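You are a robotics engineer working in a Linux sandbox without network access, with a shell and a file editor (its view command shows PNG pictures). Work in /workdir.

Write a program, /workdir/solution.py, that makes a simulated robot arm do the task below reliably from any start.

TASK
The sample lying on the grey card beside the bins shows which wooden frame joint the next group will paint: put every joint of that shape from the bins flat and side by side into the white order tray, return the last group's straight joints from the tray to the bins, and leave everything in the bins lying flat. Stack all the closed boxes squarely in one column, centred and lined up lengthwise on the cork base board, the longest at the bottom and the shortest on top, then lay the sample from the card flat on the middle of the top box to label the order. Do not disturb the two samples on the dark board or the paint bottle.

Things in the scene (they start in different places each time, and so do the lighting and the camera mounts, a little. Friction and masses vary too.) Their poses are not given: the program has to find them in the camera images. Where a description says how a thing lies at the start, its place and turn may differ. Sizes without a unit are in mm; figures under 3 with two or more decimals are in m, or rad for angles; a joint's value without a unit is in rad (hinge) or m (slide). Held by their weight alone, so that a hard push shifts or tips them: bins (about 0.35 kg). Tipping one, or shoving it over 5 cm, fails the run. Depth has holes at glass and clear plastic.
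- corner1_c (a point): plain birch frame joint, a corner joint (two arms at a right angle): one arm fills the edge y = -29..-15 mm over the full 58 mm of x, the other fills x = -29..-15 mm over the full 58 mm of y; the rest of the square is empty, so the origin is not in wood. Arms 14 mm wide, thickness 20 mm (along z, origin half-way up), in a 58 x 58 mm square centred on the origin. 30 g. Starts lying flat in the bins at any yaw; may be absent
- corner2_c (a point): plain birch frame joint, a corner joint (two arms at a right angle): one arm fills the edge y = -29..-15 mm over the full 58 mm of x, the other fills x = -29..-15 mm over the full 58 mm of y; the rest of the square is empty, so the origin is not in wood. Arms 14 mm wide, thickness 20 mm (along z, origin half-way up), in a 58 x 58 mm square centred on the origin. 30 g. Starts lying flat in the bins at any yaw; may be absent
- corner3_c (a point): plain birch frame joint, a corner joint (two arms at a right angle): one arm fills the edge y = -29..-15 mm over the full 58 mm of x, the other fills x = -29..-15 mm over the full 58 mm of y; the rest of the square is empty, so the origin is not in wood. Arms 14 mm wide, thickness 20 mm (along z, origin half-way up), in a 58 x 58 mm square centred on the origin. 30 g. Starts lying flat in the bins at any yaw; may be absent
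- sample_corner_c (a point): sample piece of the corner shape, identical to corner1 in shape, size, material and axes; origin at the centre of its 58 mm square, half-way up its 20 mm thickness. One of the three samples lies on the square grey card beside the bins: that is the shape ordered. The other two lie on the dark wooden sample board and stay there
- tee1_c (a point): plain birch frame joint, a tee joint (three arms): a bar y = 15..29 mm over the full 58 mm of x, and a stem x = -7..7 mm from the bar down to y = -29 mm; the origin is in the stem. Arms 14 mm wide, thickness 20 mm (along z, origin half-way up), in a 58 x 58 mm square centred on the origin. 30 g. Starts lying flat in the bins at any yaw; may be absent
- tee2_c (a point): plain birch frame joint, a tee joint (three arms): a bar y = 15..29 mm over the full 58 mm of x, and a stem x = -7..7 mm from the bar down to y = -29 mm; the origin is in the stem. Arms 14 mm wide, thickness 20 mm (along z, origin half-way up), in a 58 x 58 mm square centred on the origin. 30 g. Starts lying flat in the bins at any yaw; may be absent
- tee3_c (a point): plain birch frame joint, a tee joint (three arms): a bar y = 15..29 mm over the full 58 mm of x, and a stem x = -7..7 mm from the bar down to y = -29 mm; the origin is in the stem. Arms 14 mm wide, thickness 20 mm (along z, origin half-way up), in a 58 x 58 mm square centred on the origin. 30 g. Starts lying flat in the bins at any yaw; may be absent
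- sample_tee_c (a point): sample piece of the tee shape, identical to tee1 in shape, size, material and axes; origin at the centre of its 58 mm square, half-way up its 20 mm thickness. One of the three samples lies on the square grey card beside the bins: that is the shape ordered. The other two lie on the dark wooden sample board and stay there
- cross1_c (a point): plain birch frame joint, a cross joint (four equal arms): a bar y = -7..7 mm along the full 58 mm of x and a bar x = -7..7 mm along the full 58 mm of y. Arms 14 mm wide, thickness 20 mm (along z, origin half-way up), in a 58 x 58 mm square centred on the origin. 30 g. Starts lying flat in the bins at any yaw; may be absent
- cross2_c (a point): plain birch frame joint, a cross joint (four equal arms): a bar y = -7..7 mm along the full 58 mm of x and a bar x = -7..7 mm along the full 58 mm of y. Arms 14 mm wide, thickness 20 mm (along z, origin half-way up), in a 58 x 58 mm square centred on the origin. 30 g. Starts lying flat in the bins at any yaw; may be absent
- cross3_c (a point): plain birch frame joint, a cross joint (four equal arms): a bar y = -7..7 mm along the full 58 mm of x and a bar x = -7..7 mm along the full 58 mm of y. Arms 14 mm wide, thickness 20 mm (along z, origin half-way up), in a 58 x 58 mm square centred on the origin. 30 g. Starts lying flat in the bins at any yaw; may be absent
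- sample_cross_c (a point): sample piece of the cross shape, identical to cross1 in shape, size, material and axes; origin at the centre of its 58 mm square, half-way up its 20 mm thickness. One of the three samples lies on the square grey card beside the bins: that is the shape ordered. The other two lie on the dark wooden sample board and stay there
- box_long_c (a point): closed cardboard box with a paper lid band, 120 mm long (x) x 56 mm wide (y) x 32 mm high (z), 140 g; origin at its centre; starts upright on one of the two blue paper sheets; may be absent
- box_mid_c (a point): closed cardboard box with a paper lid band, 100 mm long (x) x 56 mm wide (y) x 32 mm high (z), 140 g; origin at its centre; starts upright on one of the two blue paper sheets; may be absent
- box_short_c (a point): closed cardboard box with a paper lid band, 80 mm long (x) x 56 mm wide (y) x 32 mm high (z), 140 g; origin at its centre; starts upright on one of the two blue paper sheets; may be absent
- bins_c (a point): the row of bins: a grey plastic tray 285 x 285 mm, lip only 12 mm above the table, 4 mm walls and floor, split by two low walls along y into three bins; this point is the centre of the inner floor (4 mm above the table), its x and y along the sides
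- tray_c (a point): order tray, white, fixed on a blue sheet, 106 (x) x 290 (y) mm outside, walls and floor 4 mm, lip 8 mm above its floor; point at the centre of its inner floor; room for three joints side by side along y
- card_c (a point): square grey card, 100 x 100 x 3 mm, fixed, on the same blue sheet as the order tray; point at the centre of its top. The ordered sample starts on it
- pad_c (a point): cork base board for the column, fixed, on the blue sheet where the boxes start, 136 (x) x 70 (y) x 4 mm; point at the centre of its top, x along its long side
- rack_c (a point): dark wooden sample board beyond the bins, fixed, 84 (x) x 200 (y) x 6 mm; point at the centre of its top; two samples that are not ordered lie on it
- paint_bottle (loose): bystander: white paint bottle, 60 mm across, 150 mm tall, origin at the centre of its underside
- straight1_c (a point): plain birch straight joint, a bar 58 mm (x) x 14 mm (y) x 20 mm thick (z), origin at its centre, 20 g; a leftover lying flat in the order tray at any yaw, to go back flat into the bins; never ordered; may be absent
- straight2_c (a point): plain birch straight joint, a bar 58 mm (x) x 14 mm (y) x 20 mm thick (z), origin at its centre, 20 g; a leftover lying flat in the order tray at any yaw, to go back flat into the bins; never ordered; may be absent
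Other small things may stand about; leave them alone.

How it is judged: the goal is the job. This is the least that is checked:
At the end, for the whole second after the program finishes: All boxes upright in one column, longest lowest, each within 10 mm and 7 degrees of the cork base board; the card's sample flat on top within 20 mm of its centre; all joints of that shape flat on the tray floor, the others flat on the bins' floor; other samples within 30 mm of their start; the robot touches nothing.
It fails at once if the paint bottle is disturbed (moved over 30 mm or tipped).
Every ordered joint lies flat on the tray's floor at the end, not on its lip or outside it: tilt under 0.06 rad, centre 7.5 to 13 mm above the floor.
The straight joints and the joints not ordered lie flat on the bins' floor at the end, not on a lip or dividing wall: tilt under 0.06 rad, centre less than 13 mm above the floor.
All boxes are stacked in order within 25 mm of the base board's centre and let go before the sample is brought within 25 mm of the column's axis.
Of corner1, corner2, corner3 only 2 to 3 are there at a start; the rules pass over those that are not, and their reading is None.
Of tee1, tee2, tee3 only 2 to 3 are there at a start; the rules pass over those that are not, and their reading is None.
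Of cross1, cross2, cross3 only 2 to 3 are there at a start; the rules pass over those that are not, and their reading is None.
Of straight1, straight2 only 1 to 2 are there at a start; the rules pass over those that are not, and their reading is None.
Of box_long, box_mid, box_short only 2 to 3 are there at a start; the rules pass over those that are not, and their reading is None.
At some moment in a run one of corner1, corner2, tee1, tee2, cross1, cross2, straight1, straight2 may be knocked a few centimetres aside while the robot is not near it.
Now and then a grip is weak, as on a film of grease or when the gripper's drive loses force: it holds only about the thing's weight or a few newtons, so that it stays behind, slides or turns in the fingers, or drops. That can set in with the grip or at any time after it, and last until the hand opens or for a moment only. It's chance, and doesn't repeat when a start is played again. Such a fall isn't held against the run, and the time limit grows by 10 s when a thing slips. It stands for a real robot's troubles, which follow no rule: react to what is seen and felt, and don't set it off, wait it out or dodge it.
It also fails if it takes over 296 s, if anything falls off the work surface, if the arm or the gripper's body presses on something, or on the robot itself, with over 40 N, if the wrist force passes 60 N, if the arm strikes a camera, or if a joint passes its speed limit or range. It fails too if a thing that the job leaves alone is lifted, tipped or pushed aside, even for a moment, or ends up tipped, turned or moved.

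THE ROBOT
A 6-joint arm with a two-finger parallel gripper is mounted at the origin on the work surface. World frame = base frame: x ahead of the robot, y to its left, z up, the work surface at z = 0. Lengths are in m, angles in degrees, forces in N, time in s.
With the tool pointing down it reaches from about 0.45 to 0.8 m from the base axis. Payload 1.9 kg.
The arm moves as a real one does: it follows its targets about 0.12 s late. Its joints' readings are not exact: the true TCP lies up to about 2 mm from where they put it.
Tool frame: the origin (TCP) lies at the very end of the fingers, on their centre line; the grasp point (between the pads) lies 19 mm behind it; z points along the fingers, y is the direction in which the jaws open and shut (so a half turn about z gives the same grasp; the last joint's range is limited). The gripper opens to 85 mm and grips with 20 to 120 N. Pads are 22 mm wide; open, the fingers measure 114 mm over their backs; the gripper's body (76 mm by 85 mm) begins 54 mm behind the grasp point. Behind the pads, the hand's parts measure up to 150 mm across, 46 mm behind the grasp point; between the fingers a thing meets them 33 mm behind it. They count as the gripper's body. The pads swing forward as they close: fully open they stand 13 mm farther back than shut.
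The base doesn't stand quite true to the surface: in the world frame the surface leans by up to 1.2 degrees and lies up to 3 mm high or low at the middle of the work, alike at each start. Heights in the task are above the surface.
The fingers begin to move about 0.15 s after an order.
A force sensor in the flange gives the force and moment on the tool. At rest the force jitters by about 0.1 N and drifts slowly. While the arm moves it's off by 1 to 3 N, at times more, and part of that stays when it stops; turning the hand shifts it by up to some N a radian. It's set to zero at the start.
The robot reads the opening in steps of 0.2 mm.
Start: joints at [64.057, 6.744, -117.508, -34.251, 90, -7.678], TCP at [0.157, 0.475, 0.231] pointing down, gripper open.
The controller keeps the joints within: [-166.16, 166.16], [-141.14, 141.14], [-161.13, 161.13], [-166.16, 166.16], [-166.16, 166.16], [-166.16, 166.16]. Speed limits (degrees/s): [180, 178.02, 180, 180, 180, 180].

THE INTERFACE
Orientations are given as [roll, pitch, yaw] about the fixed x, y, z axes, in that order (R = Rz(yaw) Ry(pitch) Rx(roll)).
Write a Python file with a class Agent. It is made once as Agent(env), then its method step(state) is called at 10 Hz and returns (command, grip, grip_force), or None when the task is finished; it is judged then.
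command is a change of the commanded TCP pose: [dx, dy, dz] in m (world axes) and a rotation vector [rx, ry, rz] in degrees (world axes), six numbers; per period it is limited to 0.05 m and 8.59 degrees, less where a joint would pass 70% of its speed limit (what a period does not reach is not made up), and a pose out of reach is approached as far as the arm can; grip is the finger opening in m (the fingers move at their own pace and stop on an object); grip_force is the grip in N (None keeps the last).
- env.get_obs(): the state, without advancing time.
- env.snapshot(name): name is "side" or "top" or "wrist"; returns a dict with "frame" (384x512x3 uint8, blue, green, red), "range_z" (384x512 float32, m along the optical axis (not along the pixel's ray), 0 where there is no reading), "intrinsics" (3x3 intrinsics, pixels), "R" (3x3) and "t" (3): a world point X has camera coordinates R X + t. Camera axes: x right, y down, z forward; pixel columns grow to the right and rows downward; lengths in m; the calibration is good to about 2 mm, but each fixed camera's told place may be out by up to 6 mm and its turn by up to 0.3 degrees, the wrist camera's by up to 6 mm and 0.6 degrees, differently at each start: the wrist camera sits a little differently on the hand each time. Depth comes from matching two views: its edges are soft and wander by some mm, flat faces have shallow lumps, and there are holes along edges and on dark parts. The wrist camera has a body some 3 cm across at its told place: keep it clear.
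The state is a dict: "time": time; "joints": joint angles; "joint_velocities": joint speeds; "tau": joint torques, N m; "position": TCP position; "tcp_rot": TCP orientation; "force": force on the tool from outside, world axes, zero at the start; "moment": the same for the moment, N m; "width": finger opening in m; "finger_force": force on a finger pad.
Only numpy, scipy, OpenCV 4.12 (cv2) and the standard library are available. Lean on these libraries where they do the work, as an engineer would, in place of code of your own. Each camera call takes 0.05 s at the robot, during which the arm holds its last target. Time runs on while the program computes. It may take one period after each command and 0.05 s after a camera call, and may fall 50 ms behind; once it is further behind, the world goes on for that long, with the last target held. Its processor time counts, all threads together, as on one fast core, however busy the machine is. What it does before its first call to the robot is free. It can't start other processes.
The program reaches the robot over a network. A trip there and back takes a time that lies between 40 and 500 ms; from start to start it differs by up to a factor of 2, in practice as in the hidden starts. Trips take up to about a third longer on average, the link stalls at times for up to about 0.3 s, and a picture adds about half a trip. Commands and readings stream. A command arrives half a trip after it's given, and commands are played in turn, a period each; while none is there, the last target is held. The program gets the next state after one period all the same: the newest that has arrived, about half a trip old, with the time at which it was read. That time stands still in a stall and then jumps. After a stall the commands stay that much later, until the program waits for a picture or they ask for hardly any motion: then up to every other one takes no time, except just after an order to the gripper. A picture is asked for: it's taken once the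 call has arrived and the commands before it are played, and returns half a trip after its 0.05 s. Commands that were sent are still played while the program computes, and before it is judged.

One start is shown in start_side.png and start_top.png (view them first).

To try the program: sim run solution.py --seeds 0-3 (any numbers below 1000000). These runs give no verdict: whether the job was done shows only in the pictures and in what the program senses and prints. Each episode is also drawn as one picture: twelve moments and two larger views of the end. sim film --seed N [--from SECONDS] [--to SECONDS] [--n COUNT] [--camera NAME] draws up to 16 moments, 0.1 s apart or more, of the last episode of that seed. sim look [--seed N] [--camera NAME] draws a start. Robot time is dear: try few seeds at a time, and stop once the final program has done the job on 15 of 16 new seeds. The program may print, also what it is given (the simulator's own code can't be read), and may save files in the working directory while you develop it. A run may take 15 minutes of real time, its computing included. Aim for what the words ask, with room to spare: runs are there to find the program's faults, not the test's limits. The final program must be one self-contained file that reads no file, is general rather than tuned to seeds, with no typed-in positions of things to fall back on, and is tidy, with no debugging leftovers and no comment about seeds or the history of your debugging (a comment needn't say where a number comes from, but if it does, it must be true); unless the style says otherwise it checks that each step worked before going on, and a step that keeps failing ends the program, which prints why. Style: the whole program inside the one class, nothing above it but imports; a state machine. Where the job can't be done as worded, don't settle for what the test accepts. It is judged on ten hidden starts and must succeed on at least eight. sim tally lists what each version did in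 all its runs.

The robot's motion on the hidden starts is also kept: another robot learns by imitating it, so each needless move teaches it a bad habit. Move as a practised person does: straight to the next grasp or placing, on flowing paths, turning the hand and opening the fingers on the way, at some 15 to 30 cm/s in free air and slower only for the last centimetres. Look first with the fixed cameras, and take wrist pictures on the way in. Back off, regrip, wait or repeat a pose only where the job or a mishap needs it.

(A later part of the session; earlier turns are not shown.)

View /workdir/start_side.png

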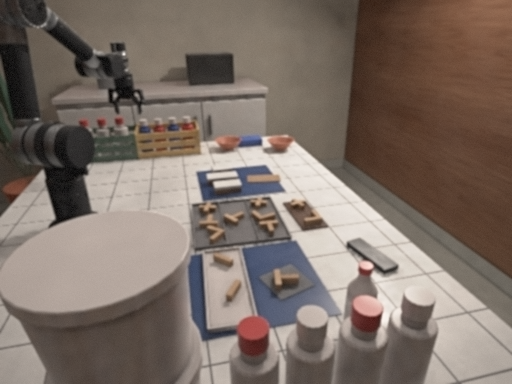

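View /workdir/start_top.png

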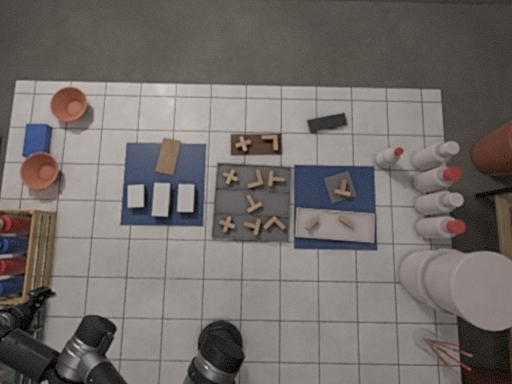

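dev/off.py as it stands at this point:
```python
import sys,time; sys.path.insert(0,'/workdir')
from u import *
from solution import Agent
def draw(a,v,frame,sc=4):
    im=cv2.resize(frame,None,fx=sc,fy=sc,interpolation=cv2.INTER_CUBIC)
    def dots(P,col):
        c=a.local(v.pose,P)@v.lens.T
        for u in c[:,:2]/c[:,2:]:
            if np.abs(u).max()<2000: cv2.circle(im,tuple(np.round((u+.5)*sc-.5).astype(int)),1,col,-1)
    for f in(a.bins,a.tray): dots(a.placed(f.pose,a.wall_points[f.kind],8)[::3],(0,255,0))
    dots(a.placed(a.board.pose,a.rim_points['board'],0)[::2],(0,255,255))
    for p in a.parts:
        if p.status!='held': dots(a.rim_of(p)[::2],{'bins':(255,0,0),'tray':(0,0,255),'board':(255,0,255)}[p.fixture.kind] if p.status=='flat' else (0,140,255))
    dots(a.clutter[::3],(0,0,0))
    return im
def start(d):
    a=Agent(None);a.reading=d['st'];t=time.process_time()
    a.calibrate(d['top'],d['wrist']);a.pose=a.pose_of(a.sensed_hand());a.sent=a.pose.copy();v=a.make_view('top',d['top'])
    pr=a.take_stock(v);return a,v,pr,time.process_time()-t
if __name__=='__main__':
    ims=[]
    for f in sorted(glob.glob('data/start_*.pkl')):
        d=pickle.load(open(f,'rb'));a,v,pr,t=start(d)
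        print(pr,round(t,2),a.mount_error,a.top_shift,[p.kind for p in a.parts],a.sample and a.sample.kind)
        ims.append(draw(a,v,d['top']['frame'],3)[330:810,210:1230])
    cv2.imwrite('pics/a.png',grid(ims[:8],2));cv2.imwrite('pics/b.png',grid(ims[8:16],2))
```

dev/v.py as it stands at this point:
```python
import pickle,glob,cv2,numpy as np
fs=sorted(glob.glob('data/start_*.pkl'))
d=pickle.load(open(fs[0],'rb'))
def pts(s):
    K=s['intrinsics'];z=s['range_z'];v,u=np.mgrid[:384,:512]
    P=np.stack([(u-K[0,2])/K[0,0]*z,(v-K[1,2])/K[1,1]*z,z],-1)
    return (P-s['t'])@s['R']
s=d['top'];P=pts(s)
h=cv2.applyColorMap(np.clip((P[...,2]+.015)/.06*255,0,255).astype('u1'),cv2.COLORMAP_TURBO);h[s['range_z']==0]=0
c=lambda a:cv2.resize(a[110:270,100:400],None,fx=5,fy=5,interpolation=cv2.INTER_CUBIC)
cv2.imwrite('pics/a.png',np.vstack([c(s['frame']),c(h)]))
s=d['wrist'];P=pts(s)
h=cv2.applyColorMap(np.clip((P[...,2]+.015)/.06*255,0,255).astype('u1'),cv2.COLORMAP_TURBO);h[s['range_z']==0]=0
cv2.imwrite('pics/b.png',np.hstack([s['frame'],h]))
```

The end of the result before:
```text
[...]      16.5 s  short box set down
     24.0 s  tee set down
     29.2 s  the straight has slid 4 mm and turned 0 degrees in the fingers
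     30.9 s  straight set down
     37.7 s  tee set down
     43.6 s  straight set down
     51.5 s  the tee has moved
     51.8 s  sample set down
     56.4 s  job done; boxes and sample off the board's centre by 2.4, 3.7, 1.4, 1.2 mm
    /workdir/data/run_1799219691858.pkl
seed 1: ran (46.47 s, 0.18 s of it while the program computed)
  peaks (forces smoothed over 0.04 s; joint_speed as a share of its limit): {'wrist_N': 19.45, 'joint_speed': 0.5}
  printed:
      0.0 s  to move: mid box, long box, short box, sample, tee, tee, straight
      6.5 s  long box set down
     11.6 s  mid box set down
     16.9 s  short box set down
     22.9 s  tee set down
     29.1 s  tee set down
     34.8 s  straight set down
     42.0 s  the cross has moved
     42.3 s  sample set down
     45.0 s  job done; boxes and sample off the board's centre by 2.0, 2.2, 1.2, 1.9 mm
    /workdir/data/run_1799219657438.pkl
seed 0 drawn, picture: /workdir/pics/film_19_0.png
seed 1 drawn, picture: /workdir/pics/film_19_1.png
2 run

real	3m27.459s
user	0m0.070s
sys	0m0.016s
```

View /workdir/pics/film_19_0.png

View /workdir/pics/film_19_1.png

```bash
cd /workdir; export OMP_NUM_THREADS=1 OPENBLAS_NUM_THREADS=1; cat > dev/rv.py <<'E'
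# usage: rv.py file [t0 t1] : plots and picture sheets of a logged run
from off import *
from types import SimpleNamespace as N
D=pickle.load(open(sys.argv[1],'rb'));L=D['log'];pics=D['pics']
t0,t1=(float(sys.argv[2]),float(sys.argv[3])) if len(sys.argv)>3 else (0,1e9)
a,v,pr,_=start(dict(top=pics[0],wrist=pics[1],st=L[0]['st']))
def load(m):
    a.top_shift=m['shift']
    a.bins,a.tray,a.board=[N(**f) for f in m['fix']]
    a.parts=[N(**p,fixture=getattr(a,p['fix'])) for p in m['parts']]
ims=[]
for p in pics[2:]:
    if t0<=p['time']<=t1 and 'model' in p and (p['name']=='wrist' or len(sys.argv)>4):
        load(p['model']);v=a.make_view(p['name'],p)
        if p['name']=='top': im=cv2.resize(draw(a,v,p['frame'],2)[150:630,200:840],(512,384))
        else: im=draw(a,v,p['frame'],1)
        cv2.putText(im,'%.1f %s'%(p['time'],p['state']),(5,20),0,.6,(0,0,255),2);ims.append(im)
if ims: cv2.imwrite('pics/a.png',grid(ims[:20],4))
if len(ims)>20: cv2.imwrite('pics/c.png',grid(ims[20:40],4))
L=[l for l in L if t0<=l['st']['time']<=t1]
T=np.array([l['st']['time'] for l in L]);S=np.array([l['sensed'] for l in L]);F=np.array([l['st']['force'] for l in L])
sp=np.r_[0,np.linalg.norm(np.diff(S[:,:3],axis=0),axis=1)/np.maximum(np.diff(T),.02)]
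im=np.full((1000,1900,3),255,'u1')
def pl(y,lo,hi,row,col):
    P=np.c_[(T-T[0])/(T[-1]-T[0])*1880+10,row*200+190-(np.clip(y,lo,hi)-lo)/(hi-lo)*180];cv2.polylines(im,[P.astype('i4')],False,col,1,cv2.LINE_AA)
    cv2.line(im,(0,row*200+190),(1900,row*200+190),(200,200,200))
pl(sp,0,350,0,(0,0,0));pl(S[:,2],0,200,1,(255,0,0));pl(S[:,3],-180,180,2,(0,128,0));pl(np.array([l['st']['width']*1000 for l in L]),0,90,3,(0,0,255));pl(np.array([l['st']['finger_force'] for l in L]),0,45,3,(0,160,0));pl(F[:,2],-5,20,4,(128,0,128))
for p in pics:
    x=int((p['time']-T[0])/(T[-1]-T[0])*1880+10);cv2.line(im,(x,0),(x,15),(0,0,255) if p['name']=='top' else (255,0,0))
for t in range(int(T[0]),int(T[-1])+1,2): cv2.putText(im,str(t),(int((t-T[0])/(T[-1]-T[0])*1880+10),995),0,.4,(0,0,0))
cv2.imwrite('pics/b.png',im)
print('cpu',np.sort([l['cpu'] for l in L])[::-1][:10])
for l in L:
    if l['dbg']: print(round(l['st']['time'],1),l['job'],*l['dbg'])
E
python3 dev/rv.py data/run_1799219691858.pkl;python3 dev/rv.py data/run_1799219657438.pkl
```

View /workdir/pics/a.png

View /workdir/pics/b.png

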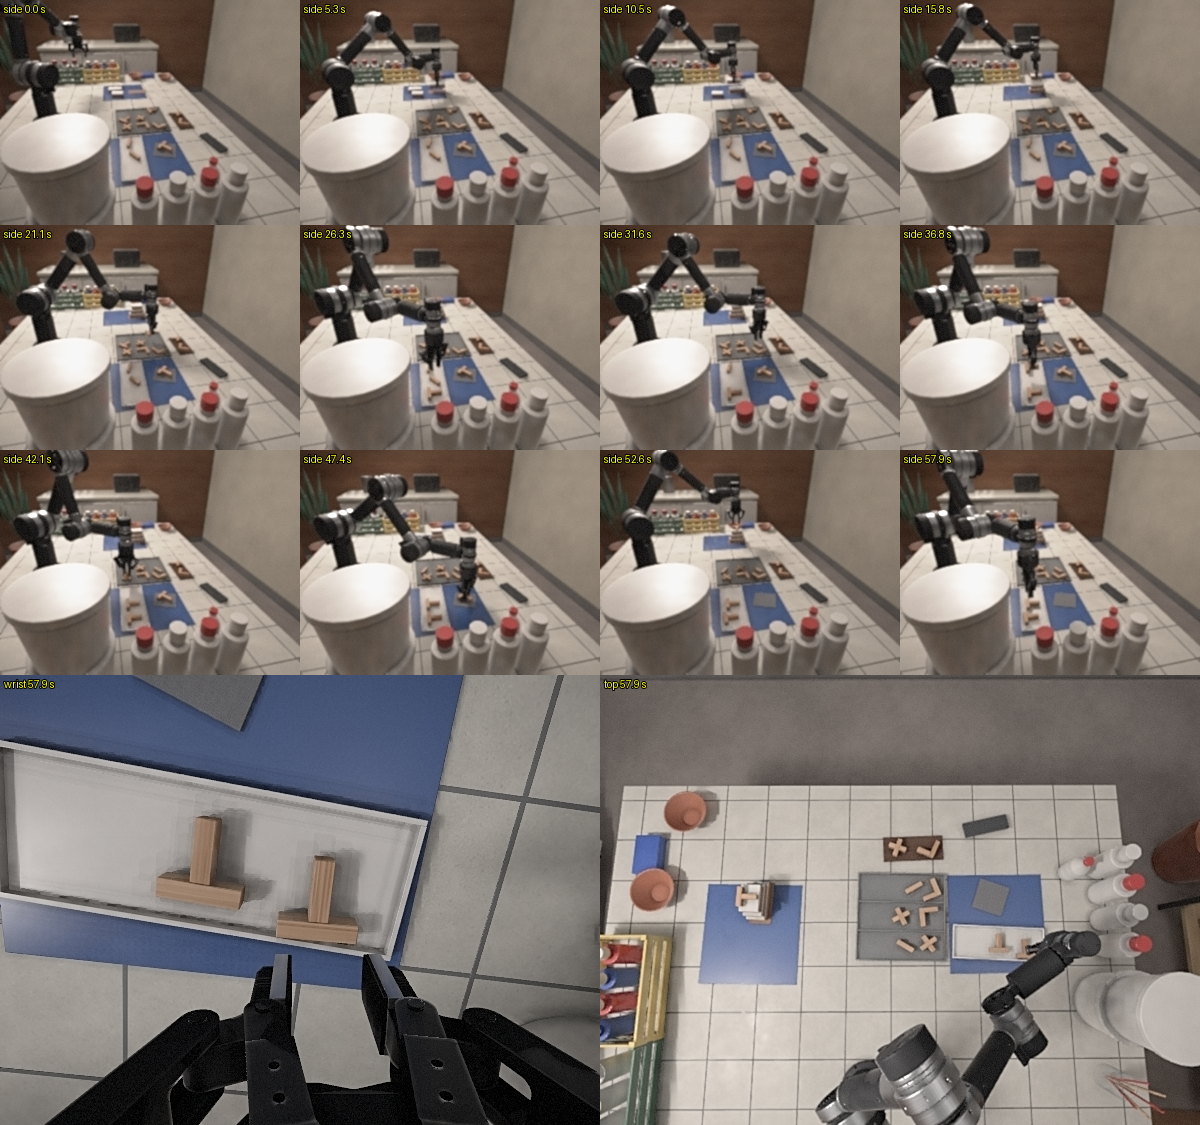

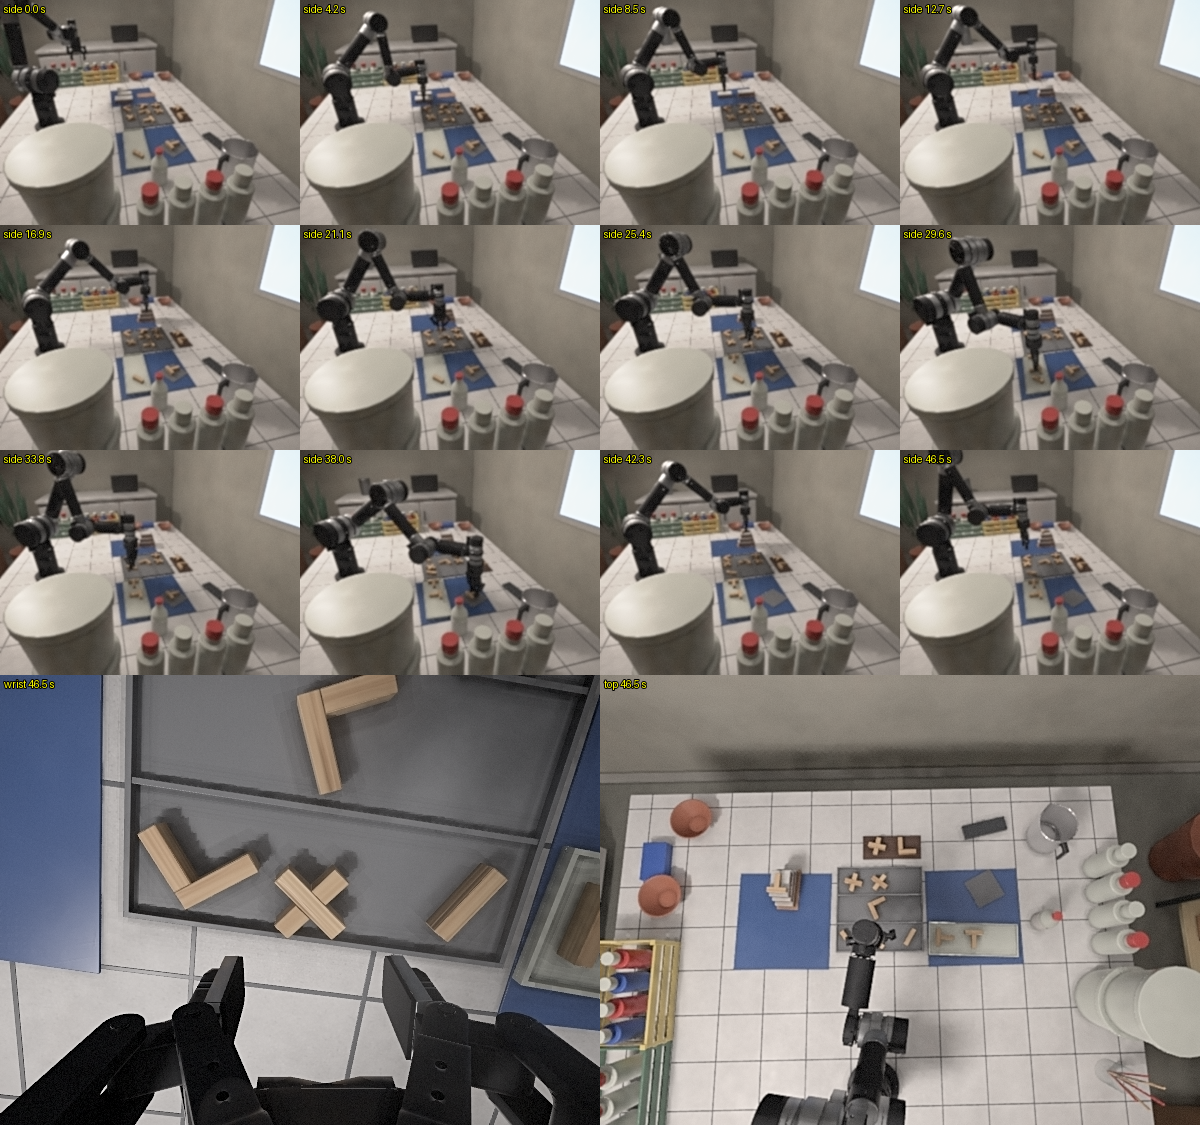

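```text
cpu [1.02 0.24 0.24 0.23 0.18 0.17 0.16 0.15 0.14 0.14]
4.7 long box 0.38295357405649433 [0.87 0.   0.25]
10.1 mid box 0.26556761576676174 [0.86 0.   0.17]
15.2 short box 0.20836688688449373 [1.   0.   0.29]
22.5 tee -0.06291003232514616 [-0.2  0.   0.6]
29.2 straight 0.14352005784067523 [ 0.45  0.   -3.66]
36.2 tee -0.14912247002426474 [-0.28  0.    0.47]
42.2 straight -0.12002618553282265 [-0.15  0.    0.28]
50.4 tee 0.09306319212717423 [0.26 0.   0.48]
cpu [1.07 0.23 0.22 0.18 0.17 0.17 0.16 0.15 0.15 0.15]
5.2 long box 0.14206359181602995 [ 0.97 -0.    0.7 ]
10.4 mid box 0.0064798978408733485 [1.1  0.   0.57]
15.7 short box 0.09195753913701346 [1.12 0.   0.45]
21.7 tee -0.14263197098179758 [-0.17  0.    0.72]
27.6 tee 0.2910812255814234 [0.02 0.   0.48]
33.5 straight -0.08342109156423934 [-0.21  0.    0.57]
40.8 tee -0.3736100896261622 [-0.12 -0.    0.71]
```

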